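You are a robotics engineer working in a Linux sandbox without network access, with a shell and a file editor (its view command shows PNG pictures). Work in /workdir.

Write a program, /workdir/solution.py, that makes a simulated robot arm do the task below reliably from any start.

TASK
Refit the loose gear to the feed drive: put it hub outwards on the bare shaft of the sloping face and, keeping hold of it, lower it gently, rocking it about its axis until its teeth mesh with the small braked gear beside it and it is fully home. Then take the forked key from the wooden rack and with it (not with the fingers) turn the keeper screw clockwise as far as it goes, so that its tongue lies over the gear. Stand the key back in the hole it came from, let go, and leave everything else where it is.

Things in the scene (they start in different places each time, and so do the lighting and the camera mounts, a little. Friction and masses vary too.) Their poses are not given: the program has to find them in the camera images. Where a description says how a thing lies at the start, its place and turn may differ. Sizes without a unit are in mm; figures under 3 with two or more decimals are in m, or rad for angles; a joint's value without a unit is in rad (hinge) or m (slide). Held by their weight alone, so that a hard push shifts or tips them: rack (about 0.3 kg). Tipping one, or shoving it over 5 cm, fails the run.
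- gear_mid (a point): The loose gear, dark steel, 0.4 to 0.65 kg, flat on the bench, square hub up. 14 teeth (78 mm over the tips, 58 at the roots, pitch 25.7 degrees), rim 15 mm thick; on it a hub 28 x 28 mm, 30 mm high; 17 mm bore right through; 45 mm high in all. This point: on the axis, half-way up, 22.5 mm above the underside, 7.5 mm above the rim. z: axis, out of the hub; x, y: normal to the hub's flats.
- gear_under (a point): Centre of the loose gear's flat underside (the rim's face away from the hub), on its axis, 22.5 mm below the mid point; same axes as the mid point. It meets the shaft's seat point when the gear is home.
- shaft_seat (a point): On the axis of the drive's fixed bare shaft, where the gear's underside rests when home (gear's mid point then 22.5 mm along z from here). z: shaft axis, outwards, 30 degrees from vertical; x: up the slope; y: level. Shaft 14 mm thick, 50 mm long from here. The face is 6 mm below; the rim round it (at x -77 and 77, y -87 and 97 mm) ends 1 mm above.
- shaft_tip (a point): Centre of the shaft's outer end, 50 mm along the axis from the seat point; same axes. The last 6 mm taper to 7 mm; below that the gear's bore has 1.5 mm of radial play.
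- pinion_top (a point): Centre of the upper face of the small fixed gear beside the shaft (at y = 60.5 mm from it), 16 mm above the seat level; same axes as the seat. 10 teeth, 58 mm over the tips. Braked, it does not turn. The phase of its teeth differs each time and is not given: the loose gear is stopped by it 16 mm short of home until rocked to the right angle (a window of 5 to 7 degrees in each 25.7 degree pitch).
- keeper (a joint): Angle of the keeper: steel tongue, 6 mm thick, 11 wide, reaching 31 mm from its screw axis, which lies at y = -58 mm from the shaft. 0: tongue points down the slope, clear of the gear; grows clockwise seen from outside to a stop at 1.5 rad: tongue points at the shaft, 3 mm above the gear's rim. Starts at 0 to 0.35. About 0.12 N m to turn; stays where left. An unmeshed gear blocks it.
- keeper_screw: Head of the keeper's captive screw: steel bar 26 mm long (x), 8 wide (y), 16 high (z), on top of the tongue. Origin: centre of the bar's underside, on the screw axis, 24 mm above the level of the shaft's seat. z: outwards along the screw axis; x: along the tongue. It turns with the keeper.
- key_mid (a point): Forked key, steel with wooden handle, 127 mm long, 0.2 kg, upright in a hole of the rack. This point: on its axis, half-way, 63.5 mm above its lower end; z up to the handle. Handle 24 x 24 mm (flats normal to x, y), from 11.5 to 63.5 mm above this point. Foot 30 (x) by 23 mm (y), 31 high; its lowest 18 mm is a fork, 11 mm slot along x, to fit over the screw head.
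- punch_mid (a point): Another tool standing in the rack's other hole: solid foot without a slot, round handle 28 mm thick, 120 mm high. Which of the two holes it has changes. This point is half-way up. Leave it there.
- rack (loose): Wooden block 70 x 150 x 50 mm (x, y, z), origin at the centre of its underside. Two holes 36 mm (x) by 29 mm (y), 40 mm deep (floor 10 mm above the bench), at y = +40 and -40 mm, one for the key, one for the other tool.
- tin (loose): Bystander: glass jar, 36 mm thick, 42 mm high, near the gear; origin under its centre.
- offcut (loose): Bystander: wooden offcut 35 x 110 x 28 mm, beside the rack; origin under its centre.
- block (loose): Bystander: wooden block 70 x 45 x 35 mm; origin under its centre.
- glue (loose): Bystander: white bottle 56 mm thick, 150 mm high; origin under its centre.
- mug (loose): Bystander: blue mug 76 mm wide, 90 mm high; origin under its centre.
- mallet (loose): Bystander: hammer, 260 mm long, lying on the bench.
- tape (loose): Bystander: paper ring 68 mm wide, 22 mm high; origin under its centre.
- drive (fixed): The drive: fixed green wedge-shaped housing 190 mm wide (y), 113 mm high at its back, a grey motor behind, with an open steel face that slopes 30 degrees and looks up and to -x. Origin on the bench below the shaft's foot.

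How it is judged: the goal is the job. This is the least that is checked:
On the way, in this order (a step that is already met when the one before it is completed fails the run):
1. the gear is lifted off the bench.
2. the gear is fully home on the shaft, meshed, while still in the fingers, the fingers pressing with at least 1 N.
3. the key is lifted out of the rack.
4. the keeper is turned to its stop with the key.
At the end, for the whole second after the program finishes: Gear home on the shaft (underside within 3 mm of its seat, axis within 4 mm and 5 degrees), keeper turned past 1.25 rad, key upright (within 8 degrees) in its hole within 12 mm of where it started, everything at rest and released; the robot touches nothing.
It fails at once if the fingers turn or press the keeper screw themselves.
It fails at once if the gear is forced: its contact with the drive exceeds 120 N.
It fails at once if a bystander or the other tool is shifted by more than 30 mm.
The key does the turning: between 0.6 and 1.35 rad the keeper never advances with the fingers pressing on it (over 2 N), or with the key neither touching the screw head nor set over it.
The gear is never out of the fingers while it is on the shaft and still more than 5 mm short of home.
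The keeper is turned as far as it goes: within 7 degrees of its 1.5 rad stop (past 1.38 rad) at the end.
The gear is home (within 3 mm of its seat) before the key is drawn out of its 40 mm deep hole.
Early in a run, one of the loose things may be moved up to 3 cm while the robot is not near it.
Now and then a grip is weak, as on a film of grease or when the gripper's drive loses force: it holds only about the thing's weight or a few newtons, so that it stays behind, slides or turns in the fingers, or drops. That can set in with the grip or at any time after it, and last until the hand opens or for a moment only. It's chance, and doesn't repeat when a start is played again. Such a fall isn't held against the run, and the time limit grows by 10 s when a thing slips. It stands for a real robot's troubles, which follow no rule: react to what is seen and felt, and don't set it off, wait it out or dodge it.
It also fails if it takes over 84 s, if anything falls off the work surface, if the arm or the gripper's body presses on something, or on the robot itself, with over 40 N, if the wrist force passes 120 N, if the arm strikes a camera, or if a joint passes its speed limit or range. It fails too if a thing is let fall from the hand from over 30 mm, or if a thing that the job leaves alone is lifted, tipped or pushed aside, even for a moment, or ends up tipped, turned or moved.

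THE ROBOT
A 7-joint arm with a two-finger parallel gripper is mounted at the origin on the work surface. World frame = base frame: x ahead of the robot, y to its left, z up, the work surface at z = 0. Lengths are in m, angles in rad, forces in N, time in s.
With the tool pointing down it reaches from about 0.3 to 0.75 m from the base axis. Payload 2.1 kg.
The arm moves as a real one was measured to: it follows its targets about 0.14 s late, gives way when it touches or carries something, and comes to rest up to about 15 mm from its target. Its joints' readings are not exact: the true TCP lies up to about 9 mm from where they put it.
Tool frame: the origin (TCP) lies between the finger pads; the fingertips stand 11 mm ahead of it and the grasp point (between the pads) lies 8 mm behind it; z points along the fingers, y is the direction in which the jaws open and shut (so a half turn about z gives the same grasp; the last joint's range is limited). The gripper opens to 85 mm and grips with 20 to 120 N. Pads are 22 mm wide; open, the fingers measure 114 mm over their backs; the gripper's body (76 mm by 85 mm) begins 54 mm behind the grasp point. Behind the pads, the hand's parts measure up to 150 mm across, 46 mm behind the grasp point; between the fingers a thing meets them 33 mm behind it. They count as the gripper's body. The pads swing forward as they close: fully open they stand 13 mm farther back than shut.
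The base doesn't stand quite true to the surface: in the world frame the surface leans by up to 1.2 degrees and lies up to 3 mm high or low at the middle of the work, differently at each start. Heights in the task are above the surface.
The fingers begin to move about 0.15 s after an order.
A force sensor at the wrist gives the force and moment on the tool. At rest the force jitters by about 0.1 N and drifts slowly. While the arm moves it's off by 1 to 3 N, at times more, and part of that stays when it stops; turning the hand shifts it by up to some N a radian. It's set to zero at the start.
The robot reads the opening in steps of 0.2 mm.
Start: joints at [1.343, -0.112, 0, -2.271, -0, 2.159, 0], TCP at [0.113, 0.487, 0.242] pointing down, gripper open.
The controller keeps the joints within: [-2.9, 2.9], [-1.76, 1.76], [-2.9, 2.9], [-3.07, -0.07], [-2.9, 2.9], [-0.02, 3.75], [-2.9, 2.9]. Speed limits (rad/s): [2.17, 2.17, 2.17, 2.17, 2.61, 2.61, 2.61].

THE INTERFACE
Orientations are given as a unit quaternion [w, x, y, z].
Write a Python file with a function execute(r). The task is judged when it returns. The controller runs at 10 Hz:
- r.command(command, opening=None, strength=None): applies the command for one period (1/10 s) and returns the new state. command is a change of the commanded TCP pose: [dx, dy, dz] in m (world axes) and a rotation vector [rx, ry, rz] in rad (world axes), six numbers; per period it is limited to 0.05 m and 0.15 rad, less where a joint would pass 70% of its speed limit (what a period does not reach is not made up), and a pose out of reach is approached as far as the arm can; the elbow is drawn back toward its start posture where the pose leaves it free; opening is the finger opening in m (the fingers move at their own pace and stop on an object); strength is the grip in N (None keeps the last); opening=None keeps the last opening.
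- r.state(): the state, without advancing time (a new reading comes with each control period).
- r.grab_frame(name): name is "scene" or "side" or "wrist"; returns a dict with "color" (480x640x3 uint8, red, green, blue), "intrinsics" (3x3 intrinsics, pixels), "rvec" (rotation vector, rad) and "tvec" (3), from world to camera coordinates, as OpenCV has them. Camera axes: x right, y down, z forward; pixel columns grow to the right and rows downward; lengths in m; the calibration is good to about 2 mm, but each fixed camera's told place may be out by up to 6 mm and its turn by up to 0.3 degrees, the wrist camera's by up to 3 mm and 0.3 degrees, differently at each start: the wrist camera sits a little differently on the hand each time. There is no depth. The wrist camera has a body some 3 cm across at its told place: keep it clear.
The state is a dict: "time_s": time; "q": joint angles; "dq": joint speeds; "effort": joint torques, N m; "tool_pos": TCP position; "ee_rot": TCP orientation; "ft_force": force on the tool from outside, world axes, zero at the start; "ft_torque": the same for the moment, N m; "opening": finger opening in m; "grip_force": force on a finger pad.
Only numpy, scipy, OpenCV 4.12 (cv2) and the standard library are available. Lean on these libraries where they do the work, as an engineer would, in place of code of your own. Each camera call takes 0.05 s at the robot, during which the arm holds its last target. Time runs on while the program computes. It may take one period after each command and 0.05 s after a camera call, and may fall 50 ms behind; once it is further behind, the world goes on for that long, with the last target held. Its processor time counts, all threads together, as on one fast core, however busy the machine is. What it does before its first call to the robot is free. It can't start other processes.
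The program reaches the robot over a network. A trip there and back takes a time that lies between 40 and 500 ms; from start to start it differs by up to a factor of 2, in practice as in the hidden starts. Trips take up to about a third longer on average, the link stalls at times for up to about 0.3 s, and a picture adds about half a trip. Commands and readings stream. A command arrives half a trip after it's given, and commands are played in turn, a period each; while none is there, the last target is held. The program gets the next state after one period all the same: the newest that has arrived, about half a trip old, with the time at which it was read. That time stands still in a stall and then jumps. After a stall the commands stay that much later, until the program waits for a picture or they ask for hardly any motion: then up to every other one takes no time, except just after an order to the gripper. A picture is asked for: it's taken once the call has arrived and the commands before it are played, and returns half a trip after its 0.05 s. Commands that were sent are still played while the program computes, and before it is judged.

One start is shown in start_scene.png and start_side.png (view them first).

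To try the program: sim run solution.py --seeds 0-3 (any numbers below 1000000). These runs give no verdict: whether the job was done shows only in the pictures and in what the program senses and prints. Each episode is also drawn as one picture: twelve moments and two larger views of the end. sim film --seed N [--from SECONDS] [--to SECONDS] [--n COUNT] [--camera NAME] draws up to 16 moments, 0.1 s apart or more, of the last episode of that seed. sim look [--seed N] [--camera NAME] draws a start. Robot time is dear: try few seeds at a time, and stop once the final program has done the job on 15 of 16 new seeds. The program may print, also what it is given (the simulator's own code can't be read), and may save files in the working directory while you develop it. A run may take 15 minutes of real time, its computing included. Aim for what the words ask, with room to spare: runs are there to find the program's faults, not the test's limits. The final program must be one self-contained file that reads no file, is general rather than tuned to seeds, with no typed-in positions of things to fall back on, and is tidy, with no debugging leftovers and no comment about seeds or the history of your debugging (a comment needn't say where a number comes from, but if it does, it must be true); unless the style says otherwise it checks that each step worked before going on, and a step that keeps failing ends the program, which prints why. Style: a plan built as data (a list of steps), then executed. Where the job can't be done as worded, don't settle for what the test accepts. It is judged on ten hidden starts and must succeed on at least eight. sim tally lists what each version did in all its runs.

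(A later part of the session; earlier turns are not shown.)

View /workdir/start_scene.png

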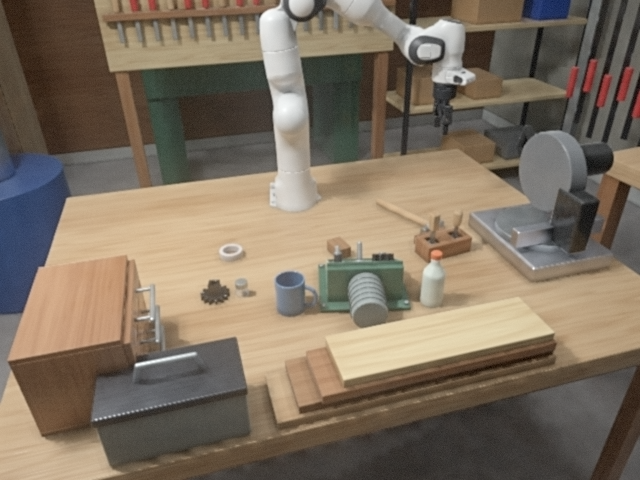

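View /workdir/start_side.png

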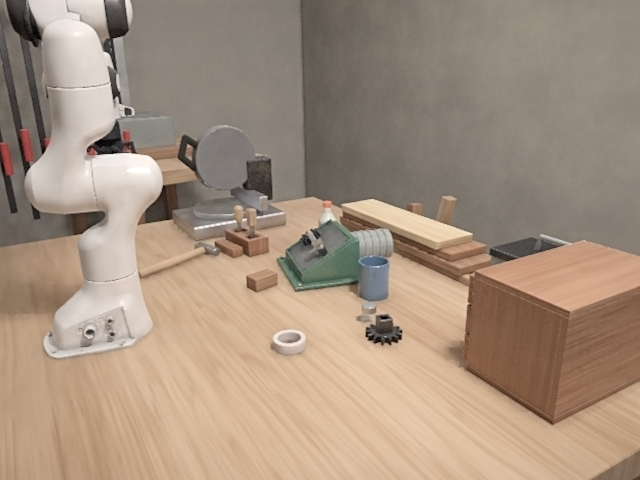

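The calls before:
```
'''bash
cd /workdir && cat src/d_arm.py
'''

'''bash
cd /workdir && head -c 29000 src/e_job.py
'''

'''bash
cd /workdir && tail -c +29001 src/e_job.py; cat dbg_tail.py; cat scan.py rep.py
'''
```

```text
# ---------------------------------------------------------------- the arm

LINKS = ((0, 0.333, 0), (0, 0, -1), (0, 0.316, 1), (0.0825, 0, 1), (-0.0825, 0.384, -1), (0, 0, 1), (0.088, 0, 1))
FLANGE, TOOL = 0.107, 0.2694                   # along the last joint's axis
JOINT_LOW = np.array([-2.9, -1.76, -2.9, -3.07, -2.9, -0.02, -2.9])
JOINT_HIGH = np.array([2.9, 1.76, 2.9, -0.07, 2.9, 3.75, 2.9])
JOINT_STEP = 0.055 * np.array([2.17, 2.17, 2.17, 2.17, 2.61, 2.61, 2.61])    # most a joint is asked per period
# The arm behaves as springs in the tool's and the joints' directions, with dry friction in the joints.
TOOL_SPRINGS = np.array([400, 400, 400, 15, 15, 15.0])
JOINT_SPRINGS = np.array([40, 30, 50, 25, 35, 25, 10.0])
JOINT_FRICTION = np.array([0.7, 1.5, 0.9, 0.9, 1.1, 0.45, 0.4])
EMPTY_SAG = 2.0                                # N: the empty hand hangs as under this load
ELBOW_RETURN = 0.08                            # share of joint 3's angle drawn back per period
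LAG = 5                                        # periods from a command to the reading that shows it


def kinematics(q):
    """The tool's pose, and the Jacobians at the tool and at the flange."""
    T, frames = np.eye(4), []
    for (a, d, twist), angle in zip(LINKS, q):
        c, s, flat = np.cos(angle), np.sin(angle), 1 - abs(twist)
        T = T @ np.array([(c, -s, 0, a), (s * flat, c * flat, -twist, -d * twist),
                          (s * twist, c * twist, flat, d * flat), (0, 0, 0, 1)])
        frames.append(T)
    axes, origins = np.array(frames)[:, :3, 2], np.array(frames)[:, :3, 3]
    jacobians = [np.c_[np.cross(axes, origins[-1] + reach * axes[-1] - origins), axes].T for reach in (TOOL, FLANGE)]
    return (T @ shift(z=TOOL), *jacobians)


def damped_inverse(J, damping):
    return J.T @ inv(J @ J.T + damping * np.eye(6))


def follow(q, target, elbow=ELBOW_RETURN):
    """The joint angles that the controller takes for its next target."""
    for pull in (elbow, 0):
        T, J, _ = kinematics(q)
        inverse = damped_inverse(J, 1e-4)
        q = q + inverse @ gap(T, target) - pull * q[2] * (np.eye(7) - inverse @ J)[2]
    return q


def ease(u):
    u = np.clip(u, 0, 1)
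    return u * u * (3 - 2 * u)


def leg_between(A, B, whole_turns=0):
    """Translation, swing of the tool's axis and twist about it that lead from A to B."""
    normal = np.cross(A[:3, 2], B[:3, 2])
    sine = np.linalg.norm(normal)
    swing = normal * np.arctan2(sine, A[:3, 2] @ B[:3, 2]) / (sine + 1e-12)
    twist = heading(A[:3, :3].T @ rot(swing).T @ B[:3, :3]) + 2 * np.pi * whole_turns
    return B[:3, 3] - A[:3, 3], swing, twist


def route(start, waypoints, last_joint, pace=1.0):
    """A pose for each period, through the waypoints, with the corners rounded off."""
    legs, begin, end = [], 0, 0
    for A, B in zip([start, *waypoints], waypoints):
        twist = leg_between(A, B)[2]
        beyond = np.sign(last_joint + twist) * (abs(last_joint + twist) > np.pi + 0.3)
        travel, swing, twist = leg_between(A, B, -beyond)
        last_joint += twist
        distance = np.linalg.norm(travel)
        count = max(3, 24 * np.sqrt(distance), 14 * np.hypot(np.linalg.norm(swing), twist)) / pace
        begin = max(begin, end - 0.4 * min(count, end - begin))
        end = begin + count
        legs.append((travel, swing, twist, begin, count))
    path = []
    for tick in range(1, int(np.ceil(end)) + 1):
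        T = start
        for travel, swing, twist, begin, count in legs:
            u = ease((tick - begin) / count)
            T = moved(T, u * np.r_[travel, swing]) @ spin(u * twist)
        path.append(T)
    return path


def joint_path(q, path):
    joints = [q]
    for target in path:
        joints.append(follow(joints[-1], target))
    return np.array(joints)


class Arm:
    """Sends the hand to poses, making up for the load, the joints' friction and what error remains."""

    def __init__(self, robot):
        self.robot = robot
        self.read(robot.state())
        self.target = self.sent = self.hand
        self.joints = self.state["q"]
        self.drag = np.zeros(7)                # -1 to 1: which way each joint's friction is taken up
        self.trims = [np.zeros(6)] * LAG
        self.load, self.fresh = 0.0, True
        self.watch = None                      # called after every period
        self.mount = self.told_mount = None

    def read(self, state):
        self.state = state
        self.hand = pose(state["tool_pos"], Rotation.from_quat(np.roll(state["ee_rot"], -1)).as_matrix())

    def tick(self, target=None, correct=None, **grip):
        """One period. `correct` (6 x 6) picks the directions in which the error is fed back."""
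        self.target = self.target if target is None else target
        trim = self.trims[-1]
        change = np.zeros(6)
        if correct is not None and self.fresh:
            change = 0.3 * correct @ (gap(self.hand, self.target) - (trim - self.trims[0]))
        self.trims = self.trims[1:] + [trim + change]
        joints = follow(self.joints, self.target)
        _, J, at_flange = kinematics(joints)
        self.drag = (self.drag + (joints - self.joints + damped_inverse(J, 1e-3) @ change) / 0.005).clip(-1, 1)
        self.joints = joints
        springs = (at_flange.T * TOOL_SPRINGS) @ at_flange + np.diag(JOINT_SPRINGS)
        give = J @ np.linalg.solve(springs, JOINT_FRICTION * self.drag + J[2] * (self.load + EMPTY_SAG))
        command = gap(self.sent, moved(self.target, self.trims[-1] + give))
        command /= max(1, np.linalg.norm(command[:3]) / 0.049, np.linalg.norm(command[3:]) / 0.148)
        self.sent = moved(self.sent, command)
        before = self.state["time_s"]
        self.read(self.robot.command(command, **grip))
        self.fresh = self.state["time_s"] > before
        if self.watch:
            self.watch()

    def wait(self, periods, correct=None):
        for _ in range(periods):
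            self.tick(correct=correct)

    def come_to_rest(self):
        for count in range(12):
            before, time = self.hand, self.state["time_s"]
            self.tick()
            speed = np.abs(gap(before, self.hand) / (0.012, 0.012, 0.012, 0.06, 0.06, 0.06)).max()
            if count >= 2 and speed < self.state["time_s"] - time:
                return

    def settle(self, correct):
        """Feed the error back until the hand is within a millimetre of its target, or time is up."""
        good = 0
        for _ in range(12):
            self.tick(correct=correct)
            good = good + 1 if np.linalg.norm((correct @ gap(self.hand, self.target))[:3]) < MM else 0
            if good == 2:
                return

    def take_up_error(self):
        """At rest and touching nothing: take most of the error into the trim at once."""
        change = 0.7 * gap(self.hand, self.target)
        self.trims = [trim + change for trim in self.trims]

    def stay(self):
        """Stop pressing: make the pose the hand has its target."""
        self.target = self.hand
        self.joints = self.state["q"]

    def present_joints(self):
        return follow(follow(self.state["q"], self.target, 0), self.target, 0)

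    def strain(self, *waypoints):
        """What a move would cost: its length in periods, and much more if it nears a joint's limit."""
        start = self.present_joints()
        path = route(self.target, waypoints, start[6])
        joints = joint_path(start, path)
        room = np.minimum(joints - JOINT_LOW, JOINT_HIGH - joints).min(0)
        wanted = np.array([0.1, 0.1, 0.1, 0.02, 0.1, 0.05, 0.3])
        return len(path) + 200 * (wanted - room).clip(0).sum()

    def shoulder_twist(self, waypoints, onward):
        """The angle of joint 3 after a move, a pause and a slow move onward."""
        start = self.present_joints()
        path = route(self.target, waypoints, start[6]) + waypoints[-1:] * 10 + route(waypoints[-1], onward, 0, 0.25)
        return abs(joint_path(start, path)[-1, 2])

    def move(self, *waypoints, pace=1.0, **grip):
        self.joints = self.present_joints()
        path = route(self.target, waypoints, self.joints[6], pace)
        haste = np.abs(np.diff(joint_path(self.joints, path), axis=0) / JOINT_STEP).max()
        if haste > 1:
            path = route(self.target, waypoints, self.joints[6], pace / min(haste, 1.6))
        for target in path:
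            self.tick(target, **grip)
            grip = {}

    def grip(self, opening, strength=None):
        """Order the fingers and wait until they stand still."""
        self.tick(opening=opening, strength=strength)
        start = last = self.state["opening"]
        for count in range(15):
            self.tick()
            now = self.state["opening"]
            if self.fresh and abs(now - last) < 0.5 * MM and (abs(now - start) > 2 * MM or count > 6):
                return
            last = now

    def look(self):
        """A picture from the wrist. The first, with the hand open and still, shows how the camera sits."""
        frame = self.robot.grab_frame("wrist")
        self.read(self.robot.state())
        camera = inv(pose(np.ravel(frame["tvec"]), rot(np.ravel(frame["rvec"]))))
        if self.mount is None:
            self.told_mount = inv(self.hand) @ camera
            offset = camera_offset(View(frame["color"], frame["intrinsics"], camera, self.hand))
            self.mount = inv(offset.pose) @ self.told_mount if offset.score > 0.4 else self.told_mount
        hand = camera @ inv(self.told_mount)
        view = View(frame["color"], frame["intrinsics"], hand @ self.mount, hand)
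        block_out_hand(view, self.state["opening"])
        return view


def across(axis):
    """For Arm.tick: feed back every error but that along an axis."""
    correct = np.eye(6)
    correct[:3, :3] -= np.outer(axis, axis)
    return correct
```

```text
# ---------------------------------------------------------------- the job

OVERVIEWS = [shift(0.45, y, z) @ FLIP for y, z in ((0.02, 0.53), (0.25, 0.45), (-0.2, 0.45))]
CLEAR_HEIGHT = 0.175                           # what is carried passes above everything on the bench
GRIP_FORCE, OPENING = 100, 46 * MM
FORK_PLAY = 7 * DEG                            # the key turns this far each way before it drives the screw

# `grasp` is the TCP's height on the part; `find` and `put_down` name the steps to go to after a slip.
Part = namedtuple("Part", "name model width weight grasp outline find put_down")
GEAR_PART = Part("gear", GEAR, 27 * MM, 5.0, 30 * MM, prism(circle(41), 0, 15),
                 "look for the fallen gear", "put the gear down")
KEY_PART = Part("key", KEY, 23.5 * MM, 1.9, 97 * MM, prism(rectangle(-17, 17, -13, 13), 0, 127),
                "look for the fallen key", "sight the hole")

# The hand as balls: centre in the tool frame and radius. The last is the camera.
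HAND_SHAPE = [((0, side * y, z), radius) for side in (-1, 1)
              for y, z, radius in ((0.029, 0, 0.011), (0.03, -0.02, 0.012), (0.05, -0.055, 0.025))]
HAND_SHAPE += [((0, 0, -0.1), 0.047), ((0, 0, -0.16), 0.055), ((-0.083, 0.021, -0.135), 0.03)]


def require(condition, why, redo=None):
    if not condition:
        raise StepFailed(why, redo)


def clearance(hand, obstacles):
    """The least distance between the hand and the bystanders, up to 3 cm."""
    least = 0.03
    for centre, radius in HAND_SHAPE:
        x, y, z = apply(hand, centre)
        for thing in obstacles:
            beside = np.hypot(*(thing.centre - (x, y))) - thing.radius
            least = min(least, (np.hypot(max(beside, 0), z - thing.height) if z > thing.height else beside) - radius)
    return least


def raised(hand, z):
    return shift(z=max(0.0, z - hand[2, 3])) @ hand


def above(point, height):
    """A hand pose that looks down on a point of the bench."""
    return shift(*point[:2], height) @ spin(0.5 * np.arctan2(point[1], point[0])) @ shift(x=0.015) @ FLIP


def circling(first, growth, largest):
    """A search on a widening circle; sizes in mm."""
    def search(height, tick):
        radius = min(first + growth * tick, largest) * MM
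        return shift(radius * np.cos(0.6 * tick), radius * np.sin(0.6 * tick))
    return search


class Job:
    """What is known of the scene, and the steps of the job. Each step checks its own outcome."""

    def __init__(self, robot):
        self.arm = Arm(robot)
        self.seat = self.gear = self.rack = self.key = self.screw = None
        self.key_hole = None                   # index in HOLES
        self.gear_rest = None                  # where the gear lay on the bench
        self.obstacles = []
        self.grasp = None                      # the hand's pose for the next grasp
        self.part = self.hold = None           # the part in the fingers, and its pose in the tool frame
        self.site = None                       # where that part is to go
        self.lost_at = None                    # its pose when it slipped out
        self.keeper_range = (0.0, 0.46)
        self.gear_home = self.keeper_turned = False
        self.attempt = 0                       # how often the present step has failed

    # ---- moving

    def travel(self, goal, onward=()):
        """Go over the bystanders to a pose, and stop there.

        Over the slope the wrist is nearly straight, and the arm may end up twisted at the shoulder, where it
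        is stiff. If the poses that follow (`onward`) would do that, the hand is rolled aside on the way.
        """
        arm = self.arm
        ways = [[]]
        if np.linalg.norm(gap(arm.target, goal)[:2]) > 0.07:
            start, end = (raised(T, CLEAR_HEIGHT + max(self.hanging(T), 0.01)) for T in (arm.target, goal))
            leave = [start] if start[2, 3] > arm.target[2, 3] + 2 * MM else []
            ways = [leave + ([end] if end[2, 3] > goal[2, 3] + 2 * MM else [])]
            if onward:
                ways += [leave + [moved(end, np.r_[0, 0, 0.015, roll * self.seat[:3, 0]])] for roll in (-0.5, 0.5)]
        way = ways[0]
        if len(ways) > 1 and arm.shoulder_twist([*way, goal], onward) > 0.7:
            way = min(ways, key=lambda way: arm.shoulder_twist([*way, goal], onward))
        arm.move(*way, goal)
        arm.come_to_rest()
        arm.take_up_error()

    def hanging(self, hand):
        """How far below the TCP the held part's underside is."""
        return hand[2, 3] - (hand @ self.hold)[2, 3] if self.part else 0.0

    def glide(self, goal, speed):
        """Move in a straight line, feeding back the errors across it."""
        arm, start = self.arm, self.arm.target
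        step = gap(start, goal)
        distance = np.linalg.norm(step[:3])
        count = int(distance / speed) + 1
        for k in range(1, count + 1):
            arm.tick(moved(start, step * k / count), across(step[:3] / distance) if k >= LAG - 1 else None)

    def easiest(self, hands, obstacles=()):
        """Of several poses for the hand, the one that is clear of bystanders and easy to reach."""
        def cost(hand):
            outward = np.linalg.norm(apply(hand, HAND_SHAPE[-1][0])[:2] - 0.7 * self.seat[:2, 3])
            room = clearance(hand, [*self.obstacles, *obstacles])
            return self.arm.strain(raised(hand, 0.2), hand) - 2500 * room + 100 * outward
        return min(hands, key=cost)

    # ---- holding

    def take(self, part, place, standoff):
        """Come down along the fingers and close them on a part."""
        arm, axis = self.arm, self.grasp[:3, 2]
        arm.move(self.grasp @ shift(z=-standoff - 0.035), self.grasp @ shift(z=-standoff), opening=OPENING)
        self.glide(self.grasp, 6 * MM)
        arm.wait(LAG - 2, across(axis))
        for _ in range(10):
            if np.linalg.norm(gap(arm.hand, self.grasp)[:3]) < 2 * MM or arm.state["ft_force"] @ axis < -8:
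                break
            arm.tick(correct=np.eye(6))
        ahead = (inv(self.grasp) @ arm.hand)[:3, 3] * (1, 0, 1)       # the pads centre the part along y
        arm.grip(0.0, GRIP_FORCE)
        self.part, self.hold = part, shift(*-ahead) @ inv(self.grasp) @ place
        if abs(arm.state["opening"] - part.width) > 2.5 * MM or arm.state["grip_force"] < 15:
            self.lost_at = place
            self.let_go(standoff)
            raise StepFailed(f"the fingers have no firm grip on the {part.name}'s flats", part.find)
        arm.load, arm.watch = part.weight, self.check_grip

    def check_grip(self):
        part = self.part
        if self.arm.state["opening"] < part.width - 5 * MM:
            self.lost_at = self.arm.hand @ self.hold
            self.let_go(0.06)
            raise StepFailed(f"the {part.name} slipped out of the fingers", part.find)

    def let_go(self, distance):
        arm = self.arm
        self.part, arm.watch, arm.load = None, None, 0.0
        arm.stay()
        arm.grip(OPENING)
        arm.move(arm.target @ shift(z=-distance))

    def look_with_part(self):
        """A picture in which the held part's pose is measured afresh, and the part then blocked out.

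        Also tells whether the part has slipped in the fingers since the last one.
        """
        view = self.arm.look()
        self.check_grip()
        fit = sight_held(view, self.part.model, self.hold)
        note("hold", self.part.name, fit.pose, self.hold, fit.score, view)
        slipped = fit.score < 0.17
        if not slipped:
            change = gap(self.hold, fit.pose)
            slipped = np.linalg.norm(change[:3]) > 8 * MM or np.linalg.norm(change[3:5]) > 6 * DEG
            self.hold = fit.pose
        view.block_out(apply(view.hand @ self.hold, self.part.outline))
        return view, slipped

    def look_with_firm_part(self):
        view, slipped = self.look_with_part()
        require(not slipped, f"the {self.part.name} has slipped in the fingers", self.part.put_down)
        require(self.arm.state["grip_force"] > 15, "the grip has lost its force", self.part.put_down)
        return view

    def hand_for(self, place):
        return place @ inv(self.hold)

    def held_pose(self):
        """Where the held part is, relative to its site."""
        return inv(self.site) @ self.arm.hand @ self.hold

    def aim_at(self, place, period):
        """Make a place the site, turned by the whole periods that ask the least turn of the hand."""
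        turn = heading(inv(place) @ self.arm.target @ self.hold)
        self.site = place @ spin(turn - wrap(turn, period))

    def lower(self, start, bottom, speed, search, patience, redo, sway=None, in_view=True):
        """Lower the held part along the z axis of its site until it is felt to rest within `bottom` of it.

        Where it comes to rest too early, it is pressed on lightly and moved about by
        `search(height, tick)` until it goes on.
        """
        arm, axis = self.arm, self.site[:3, 2]
        if self.held_pose()[2, 3] > start:
            arm.move(*(self.hand_for(self.site @ shift(z=z)) for z in (start + 10 * MM, start)))
            arm.come_to_rest()
            arm.settle(across(axis))
        else:
            arm.come_to_rest()
        free_force = arm.state["ft_force"] @ axis
        line, wanted, heights = np.eye(4), self.held_pose()[2, 3], []
        stuck_at, searched, touched = None, 0, False
        for tick in range(150):
            now = self.held_pose()
            height, push = now[2, 3], arm.state["ft_force"] @ axis - free_force
            heights += [height] * arm.fresh
            still = len(heights) > LAG and heights[-3] - height < 0.7 * MM
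            if stuck_at is None and (push > 8 or still and (push > 3 or height - wanted > 11 * MM)):
                arm.tick(self.hand_for(self.site @ line @ shift(z=height - 4 * MM)))
                if in_view:
                    self.look_with_part()
                height = self.held_pose()[2, 3]
                if height < bottom:
                    return
                stuck_at, wanted, searched, touched = height, height - 5 * MM, 0, True
            elif stuck_at is not None and height < stuck_at - 2.5 * MM:
                line, stuck_at, heights = shift(*now[:2, 3]) @ spin(heading(now)), None, []
            if stuck_at is None:
                wanted -= speed if wanted > 4 * MM else MM
                offset = sway(height, tick) if sway else np.eye(4)
            else:
                wanted = np.clip(wanted + 0.2 * MM * np.clip(push - 3, -3, 4), height - 9 * MM, height)
                searched += 1
                offset = search(stuck_at, searched)
            if searched > patience or wanted < -35 * MM:
                break
            note("lower", arm.state["time_s"], now, wanted, searched, push, arm.state)
            free = not touched and height > 0.4 * start
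            arm.tick(self.hand_for(self.site @ line @ shift(z=wanted) @ offset), across(axis) if free else None)
        arm.stay()
        self.glide(shift(*axis * max(start + 10 * MM - height, 10 * MM)) @ arm.target, 5 * MM)
        raise StepFailed(f"the {self.part.name} stopped {height / MM:.0f} mm short", redo)

    def sight_seat(self, view):
        fit = sight_drive(view, self.seat)
        note("drive", fit.pose, fit.score, view)
        require(fit.score > 0.25, "cannot make out the drive")
        self.seat = fit.pose

    def sight_rack(self, view):
        fit = spot_rack(view, self.rack)
        note("rack", fit.pose, fit.score, view)
        require(fit.score > 0.26, "cannot make out the rack")
        self.rack = fit.pose

    # ---- the steps with the gear

    def survey(self):
        arm = self.arm
        if arm.mount is None:
            arm.look()
        arm.move(OVERVIEWS[self.attempt % len(OVERVIEWS)])
        arm.come_to_rest()
        view = arm.look()
        self.obstacles = self.obstacles or spot_obstacles(view)
        missing = []
        for name, spot, least in (("seat", spot_drive, 0.25), ("gear", spot_gear, 0.125), ("rack", spot_rack, 0.26)):
            if getattr(self, name) is None:
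                fit = spot(view)
                note("survey", name, fit.pose, fit.score, view)
                if fit.score > least:
                    setattr(self, name, fit.pose)
                else:
                    missing.append(name)
        require(not missing, "cannot see the " + " or the ".join(missing))

    def choose_gear_grasp(self, obstacles):
        hands = [self.gear @ spin(k * np.pi / 2) @ shift(z=GEAR_PART.grasp) @ FLIP for k in range(4)]
        self.grasp = self.easiest(hands, obstacles)

    def find_gear(self):
        self.travel(above(self.gear[:3, 3], 0.15))
        view = self.arm.look()
        fit = spot_gear(view, self.gear[:3, 3])
        note("gear", fit.pose, fit.score, view)
        if fit.score < 0.22:
            self.gear = None
            raise StepFailed("the gear is not where it seemed to be", "survey the bench")
        self.gear = self.gear_rest = fit.pose
        self.choose_gear_grasp(spot_jar(view, self.gear))

    def grasp_gear(self):
        self.take(GEAR_PART, self.gear, 0.045)

    def lift_gear(self):
        arm = self.arm
        self.glide(arm.target @ shift(z=-0.02), 5 * MM)
        arm.move(arm.target @ shift(z=-0.03))
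        arm.come_to_rest()
        self.look_with_firm_part()

    def sight_shaft(self):
        home = self.seat @ shift(z=GEAR_PART.grasp) @ FLIP
        self.travel(home @ shift(0.04, 0, -0.08), [home @ shift(z=-0.06), home])
        view = self.look_with_firm_part()
        self.sight_seat(view)
        self.aim_at(self.seat @ spin(meshing_turn(view, self.seat)), GEAR_PITCH)

    def mesh_gear(self):
        def search(height, tick):
            if height > 30 * MM:               # on the shaft's tip
                return circling(3, 0.4, 11)(height, tick)
            return spin(min(4 + 0.4 * tick, 17) * DEG * np.sin(2.4 * np.sqrt(tick + 6) - 5.9))

        def rock(height, tick):
            return spin(2 * DEG * np.sin(0.9 * tick) * (14 * MM < height < 32 * MM))

        self.lower(60 * MM, 6 * MM, 2 * MM, search, 60, "sight the shaft", rock)
        require(self.arm.state["grip_force"] > 1.5, "the fingers do not press on the gear", GEAR_PART.find)

    def release_gear(self):
        self.lost_at = self.arm.hand @ self.hold
        self.let_go(0.07)
        self.arm.come_to_rest()
        view = self.arm.look()
        self.sight_seat(view)
        fit = gear_on_shaft(view, self.seat)
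        note("home", inv(self.seat) @ fit.pose, fit.score, view)
        require(fit.score > 0.17 and (inv(self.seat) @ fit.pose)[2, 3] < 5 * MM, "the gear is not home", GEAR_PART.find)
        self.gear_home = True

    def put_gear_down(self):
        self.aim_at(self.gear_rest, np.pi / 2)
        self.travel(self.hand_for(self.site @ shift(z=0.05)))
        self.look_with_part()
        self.lower(20 * MM, 40 * MM, 3 * MM, None, 0, None, in_view=False)
        self.gear = self.gear_rest
        self.let_go(0.06)

    def find_fallen_gear(self):
        """It may be on the shaft, elsewhere on the drive, or on the bench."""
        if self.part:
            self.lost_at = self.arm.hand @ self.hold
            self.let_go(0.06)
        point = self.lost_at[:3, 3]
        if np.linalg.norm(point[:2] - self.seat[:2, 3]) < 0.13:
            self.travel(self.seat @ shift(0.02, 0, 0.14) @ FLIP)
            view = self.arm.look()
            self.sight_seat(view)
            fit = gear_on_shaft(view, self.seat)
            note("gear", fit.pose, fit.score, view)
            if fit.score > 0.25:
                self.gear = fit.pose
                self.grasp = fit.pose @ spin(wrap(heading(inv(self.seat) @ fit.pose), np.pi / 2)
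                                             - heading(inv(self.seat) @ fit.pose)) @ shift(z=GEAR_PART.grasp) @ FLIP
                self.take(GEAR_PART, self.gear, 0.045)
                self.aim_at(self.seat @ spin(heading(inv(self.seat) @ self.gear)), GEAR_PITCH)
                return "mesh the gear"
            fit = gear_on_face(view, self.seat)
            note("gear", fit.pose, fit.score, view)
            if fit.score > 0.22:
                self.gear = fit.pose
                posts = ((0, 0, 0.05), (0, -0.058, 0.04))
                self.choose_gear_grasp([Obstacle(p[:2], 0.015, p[2]) for p in apply(self.seat, posts)])
                return "grasp the gear"
        self.gear = shift(*point[:2], self.gear_rest[2, 3]) if point[2] < 0.08 else None
        return "survey the bench" if self.gear is None else "find the gear"

    # ---- the steps with the key

    def other_tool(self):
        return [Obstacle((self.rack @ HOLES[1 - self.key_hole])[:2, 3], 0.014, 0.13)]

    def find_key(self):
        square = shift(*self.rack[:3, 3]) @ spin(wrap(heading(self.rack), np.pi))
        self.travel(square @ shift(0.02 - 0.025 * self.attempt, 0.02, 0.2) @ FLIP)
        view = self.arm.look()
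        self.sight_rack(view)
        key, hole, evidence = sight_key(view, self.rack)
        note("key", inv(self.rack) @ key.pose, key.score, evidence)
        require(key.score > 0.18 and evidence > 0.12, "cannot tell the key from the other tool")
        self.key, self.key_hole = key.pose, hole
        self.choose_key_grasp()

    def choose_key_grasp(self):
        self.grasp = self.easiest([self.key @ spin(turn) @ shift(z=KEY_PART.grasp) @ FLIP for turn in (0, np.pi)])

    def grasp_key(self):
        self.take(KEY_PART, self.key, 0.052)

    def lift_key(self):
        arm = self.arm
        up = self.key[:3, 2] if lean(self.key) < 50 * DEG else np.array([0, 0, 1])
        self.glide(shift(*0.04 * up) @ arm.target, 6 * MM)
        arm.move(shift(*0.03 * up) @ arm.target)
        arm.come_to_rest()
        self.look_with_firm_part()
        return "sight the hole" if self.keeper_turned else None

    def outlook_at(self, place, height):
        """The hand's pose that holds the key above a place, and a little aside so as not to hide it."""
        hand = self.hand_for(place @ shift(z=height))
        aside = hand[:3, 0] - place[:3, 2] * (hand[:3, 0] @ place[:3, 2])
        return shift(*0.024 * aside / np.linalg.norm(aside)) @ hand

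    def sight_screw(self):
        angle = np.mean(self.keeper_range)

        def cost(screw):
            turning = [self.hand_for(screw @ spin(-k * (KEEPER_STOP + 0.2 - angle) / 2)) for k in range(3)]
            return self.arm.strain(self.outlook_at(screw, 0.04), *turning)

        screw = min((self.seat @ SCREW @ spin(turn - angle) for turn in (0, np.pi)), key=cost)
        self.travel(self.outlook_at(screw, 0.04), [self.hand_for(screw @ shift(z=z)) for z in (0.025, 0)])
        view = self.look_with_firm_part()
        self.sight_seat(view)
        fit = sight_keeper(view, self.seat, *self.keeper_range)
        note("keeper", inv(self.seat @ SCREW) @ fit.pose, fit.score, keeper_angle(self.seat, fit.pose))
        require(fit.score > 0.15, "cannot make out the screw head")
        self.screw = fit.pose
        self.aim_at(self.screw, np.pi)

    def set_key(self):
        def search(height, tick):
            return (shift(y=min(2 + 0.2 * tick, 8) * MM * np.sin(0.55 * tick))
                    @ spin(min(0.25 * tick, 7) * DEG * np.sin(0.35 * tick)))

        self.lower(25 * MM, 7 * MM, 1.5 * MM, search, 40, "sight the screw")

    def turn_keeper(self):
        """Turn, with the fork just clear of the tongue, until the stop is felt; then ease off and draw the key."""
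        arm, axis = self.arm, self.site[:3, 2]
        centre = self.site @ shift(z=self.held_pose()[2, 3] + 2 * MM)
        to_stop = KEEPER_STOP - keeper_angle(self.seat, self.screw) + FORK_PLAY
        self.keeper_range = (0.0, KEEPER_STOP + 0.1)
        arm.move(self.hand_for(centre))
        free_torque = arm.state["ft_torque"] @ axis
        count = int(5 + 11 * to_stop)
        turns = [to_stop * ease(k / count) for k in range(1, count + 1)] + list(to_stop + np.arange(1, 22) * 0.6 * DEG)
        for turn in turns:
            arm.tick(self.hand_for(centre @ spin(-turn)))
            torque = arm.state["ft_torque"] @ axis - free_torque
            note("turn", arm.state["time_s"], self.held_pose(), 0, torque, arm.state)
            if torque > (0.4 if turn > to_stop else 1.0):
                break
        slack = centre @ spin(heading(self.held_pose()) + 0.8 * FORK_PLAY)
        arm.move(self.hand_for(slack))
        self.glide(self.hand_for(slack @ shift(z=0.024)), 4 * MM)
        self.site = slack

    def check_keeper(self):
        self.travel(self.outlook_at(self.site, 0.04))
        view, _ = self.look_with_part()
        self.sight_seat(view)
        self.read_keeper(view)
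        require(self.keeper_turned, "the keeper is short of its stop", "sight the screw")

    def read_keeper(self, view):
        fit = sight_keeper(view, self.seat, *self.keeper_range)
        angle = keeper_angle(self.seat, fit.pose)
        note("keeper", inv(self.seat @ SCREW) @ fit.pose, fit.score, angle, view)
        require(fit.score > 0.15, "cannot make out the screw head")
        self.keeper_range = (angle - 0.15, angle + 0.15)
        self.keeper_turned = angle > KEEPER_STOP - 0.07

    def sight_hole(self):
        hole = self.rack @ HOLES[self.key_hole]
        hand = self.easiest([self.hand_for(hole @ spin(turn)) for turn in (0, np.pi)], self.other_tool())
        self.travel(self.outlook_at(hand @ self.hold, 0.085))
        view, _ = self.look_with_part()
        self.sight_rack(view)
        self.aim_at(self.rack @ HOLES[self.key_hole], np.pi)

    def stand_key(self):
        self.lower(52 * MM, 26 * MM, 3.5 * MM, circling(2, 0.25, 7), 30, "sight the hole", in_view=False)

    def release_key(self):
        self.lost_at = self.arm.hand @ self.hold
        self.let_go(0.09)
        if lean(self.arm.target @ FLIP) > 15 * DEG:
            self.travel(above(self.rack[:3, 3], 0.21))
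        self.arm.come_to_rest()
        view = self.arm.look()
        self.sight_rack(view)
        key, hole, evidence = sight_key(view, self.rack)
        note("end", inv(self.rack @ HOLES[self.key_hole]) @ key.pose, key.score, evidence)
        require(key.score > 0.18 and hole == self.key_hole, "the key does not stand in its hole", KEY_PART.find)
        if not self.keeper_turned:
            self.key = key.pose
            self.choose_key_grasp()
            return "grasp the key"

    def find_fallen_key(self):
        """It may stand in its hole or on the screw, or lie on the drive or the bench."""
        point = self.lost_at[:3, 3]
        hole, screw = self.rack @ HOLES[self.key_hole], self.seat @ SCREW
        if np.linalg.norm(point[:2] - hole[:2, 3]) < 0.03:
            self.travel(shift(*hole[:3, 3]) @ spin(wrap(heading(hole), np.pi)) @ shift(z=0.19) @ FLIP)
            view = self.arm.look()
            self.sight_rack(view)
            key, which, _ = sight_key(view, self.rack)
            note("key", inv(self.rack) @ key.pose, key.score, 0.0)
            if key.score > 0.25 and which == self.key_hole:
                self.key = key.pose
                self.choose_key_grasp()
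                return "finish" if self.keeper_turned else "grasp the key"
        planes = [(shift(z=self.rack[2, 3]), 0.22)]
        if np.linalg.norm(point[:2] - self.seat[:2, 3]) < 0.15:
            planes += [(self.seat @ shift(z=z), 0.12) for z in (-0.006, 0.012)]
        self.travel(above(point, 0.3 + 0.05 * self.attempt))
        view = self.arm.look()
        fits = [lying_key(view, plane, point, radius) for plane, radius in planes]
        if np.linalg.norm(point - screw[:3, 3]) < 0.045:
            fits.append(standing_key(view, screw @ spin(heading(inv(screw) @ self.lost_at))))
        fit = best_of(fits)
        note("fallen", fit.pose, fit.score, view)
        require(fit.score > 0.2, "cannot see the key")
        self.key = fit.pose

    def sight_fallen_key(self):
        """A closer look, and a grasp from the handle's end."""
        def grasps():
            if lean(self.key) < 50 * DEG:
                return [self.key @ spin(turn) @ shift(z=KEY_PART.grasp) @ FLIP for turn in (0, np.pi)]
            side = min((self.key @ spin(k * np.pi / 2) for k in range(4)), key=lambda T: -T[2, 0])
            return [side @ shift(0.005, 0, 0.098) @ pitch(50 * DEG) @ spin(np.pi) @ FLIP]

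        self.travel(self.easiest(grasps()) @ shift(z=-0.09))
        view = self.arm.look()
        start = view.search(KEY, around(self.key, span(6, 1.5), span(6, 1.5), span(6, 1.5)))[0]
        fit = view.fit(KEY, start, (3, 3, 3, 2, 2, 2), (5, 4, 3, 2, 2))
        note("fallen", fit.pose, fit.score, view)
        require(fit.score > 0.18, "cannot make out the key", KEY_PART.find)
        self.key = fit.pose
        self.grasp = self.easiest(grasps())


# A step that went well leads to the step it returns, else to its `then`, else to the next in the list.
Step = namedtuple("Step", "name action tries then", defaults=(3, None))
PLAN = [
    Step("survey the bench", Job.survey),
    Step("find the gear", Job.find_gear),
    Step("grasp the gear", Job.grasp_gear),
    Step("lift the gear", Job.lift_gear),
    Step("sight the shaft", Job.sight_shaft),
    Step("mesh the gear", Job.mesh_gear),
    Step("release the gear", Job.release_gear),
    Step("find the key", Job.find_key),
    Step("grasp the key", Job.grasp_key),
    Step("lift the key", Job.lift_key),
    Step("sight the screw", Job.sight_screw),
    Step("set the key on the screw", Job.set_key),
    Step("turn the keeper", Job.turn_keeper),
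    Step("check the keeper", Job.check_keeper),
    Step("sight the hole", Job.sight_hole),
    Step("stand the key", Job.stand_key),
    Step("release the key", Job.release_key, then="finish"),
    # These are reached only after a slip.
    Step("put the gear down", Job.put_gear_down, then="find the gear"),
    Step("look for the fallen gear", Job.find_fallen_gear),
    Step("look for the fallen key", Job.find_fallen_key, tries=2),
    Step("sight the fallen key", Job.sight_fallen_key, tries=2, then="grasp the key"),
]


def execute(r):
    job = Job(r)
    names = [step.name for step in PLAN]
    failures = dict.fromkeys(names, 0)
    name = names[0]
    while name != "finish":
        step = PLAN[names.index(name)]
        job.attempt = failures[name]
        try:
            name = step.action(job) or step.then or names[names.index(name) + 1]
            print(f"{job.arm.state['time_s']:5.1f} s  {step.name}: done")
        except StepFailed as failure:
            print(f"{job.arm.state['time_s']:5.1f} s  {step.name}: {failure}")
            failures[name] += 1
            if failures[name] >= step.tries:
                print(f"giving up: the step '{name}' keeps failing")
                return
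            name = failure.redo or name
    print("the gear is home, the keeper is at its stop and the key stands in its hole")
```

```text

import pickle as _pk, time as _tm
_NOTES=[]; _LOG=[]; _FR=[]
def note(*a): _NOTES.append([('view',len(_FR)-1,x.camera,x.hand,x.K) if isinstance(x,View) else x for x in a])
class _Rec:
    def __init__(s,r): s.r=r
    def state(s): return s.r.state()
    def command(s,c,**k):
        for d in DROPS:
            if _CUR[0]==d[0] and d[1]>-6:
                d[1]-=1
                if d[1]==0: k=dict(opening=.04); print('  0.0 s HARNESS drop in',d[0])
                if d[1]==-4 and not k: k=dict(opening=0.)
                break
        for d in DROPS:
            if _CUR[0]!=d[0] and -4<d[1]<=0:
                d[1]-=1
                if d[1]==-4 and not k: k=dict(opening=0.); d[1]=-9
        st=s.r.command(c,**k); _LOG.append((np.array(c),k,st)); return st
    def grab_frame(s,n):
        f=s.r.grab_frame(n); _FR.append((n,f,s.r.state())); return f
_CUR=['']
def _wrap(st):
    def f(job): _CUR[0]=st.name; return st.action(job)
    return st._replace(action=f)
PLAN=[_wrap(x) for x in PLAN]
_exec=execute
def execute(r):
    try: _exec(_Rec(r))
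    finally:
        name='data/run_%d.pkl'%(_tm.time()*100%1e8); _pk.dump((_FR,_LOG,_NOTES),open(name,'wb')); print('SAVED',name)
exec(open('rep.py').read().split("if __name__")[0])
for s in sys.argv[1:]:
    fr,log,notes=load(s); out=[]
    closed=False;k0=0;ev=[]
    for i,(c,k,st) in enumerate(log):
        if k.get('opening') is not None: closed=k['opening']==0; k0=i
        if closed and i>k0+9 and st['grip_force']<85: ev.append((round(st['time_s'],1),round(st['grip_force']),round(st['opening']*1e3,1)))
    for n in notes:
        if n[0]=='hold':
            d=show(inv(n[3])@n[2]); out.append('h%.2f'%n[4]+(str(d.round(0)) if np.abs(d).max()>2.5 else ''))
        if n[0]=='survey': out.append('%s%.2f'%(n[1][0].upper(),n[3]))
        if n[0] in('gear','drive','rack'): out.append('%s%.2f'%(n[0][0],n[2]))
        if n[0]=='home': out.append('HOME%.1f/%.2f'%(n[1][2,3]*1e3,n[2]))
        if n[0]=='keeper': out.append('K%.2f/%.2f'%(n[3],n[2]))
        if n[0]=='key': out.append('key%.2f/%.2f'%(n[2],n[3]))
        if n[0]=='end': out.append('END%s%.2f/%.2f'%(show(n[1]).round(0)[:3],n[2],n[3]))
    q=np.array([l[2]['q'] for l in log]); srch=[n[4] for n in notes if n[0]=='lower']
    print(s,' '.join(out)); print('    searched',sum(x>0 for x in srch),'q4min %.3f q7 %.2f %.2f'%(q[:,3].min(),q[:,6].min(),q[:,6].max()),'maxF %.0f'%max(np.linalg.norm(l[2]['ft_force']) for l in log),'weak',ev[:6],len(ev))
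exec(open('dev.py').read())
import sys
def load(s): return pickle.load(open(f'data/s{s}.pkl','rb'))
def mkview(fr,x):
    v=View(fr[x[1]][1]['color'],x[4],x[2],x[3]); block_out_hand(v,fr[x[1]][2]['opening']); return v
def fmt(x):
    if isinstance(x,np.ndarray) and x.shape==(4,4): return '['+' '.join('%.1f'%v for v in show(x))+']'
    if isinstance(x,tuple): return f'#{x[1]}'
    if isinstance(x,dict): return 'F'+str(np.round(x['ft_force'],1))+' q'+str(np.round(x['q'],2))+' o%.1f g%.0f'%(x['opening']*1e3,x['grip_force'])
    return '%.3f'%x if isinstance(x,(float,np.floating)) else str(x)
if __name__=='__main__':
    fr,log,notes=load(sys.argv[1]); ims=[]; full=len(sys.argv)>2; seat=None
    for n in notes:
        if n[0] in('lower','turn') and not full: continue
        print(*[fmt(FLIP@x if n[0]=='hold' and isinstance(x,np.ndarray) else x) for x in n])
        vs=[x for x in n if isinstance(x,tuple)]
        if n[0]=='drive': seat=n[1]
        if n[0]=='rack': rack=n[1]
        if n[0] in('keeper','key') and not vs: items[-1].append((KEEPER,seat@SCREW@n[1]) if n[0]=='keeper' else (KEY,rack@n[1]))
        if vs:
            if not ims or ims[-1][1]!=vs[0][1]: ims.append(vs[0]); items=globals().get('items',[])+[[]]
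            M={'seat':DRIVE,'drive':DRIVE,'gear':GEAR,'rack':RACK,'key':KEY,'fallen':KEY}
            if n[0]=='survey': items[-1].append((M[n[1]],n[2]))
            elif n[0]=='hold': items[-1].append((M[n[1]],vs[0][3]@n[2]))
            elif n[0]=='home': items[-1].append((GEAR,seat@n[1]))
            elif n[0]=='keeper': items[-1].append((KEEPER,seat@SCREW@n[1]))
            elif n[0] in M: items[-1].append((M[n[0]],n[1]))
    tile([draw(mkview(fr,x),it,1) for x,it in zip(ims,items)],3)
```

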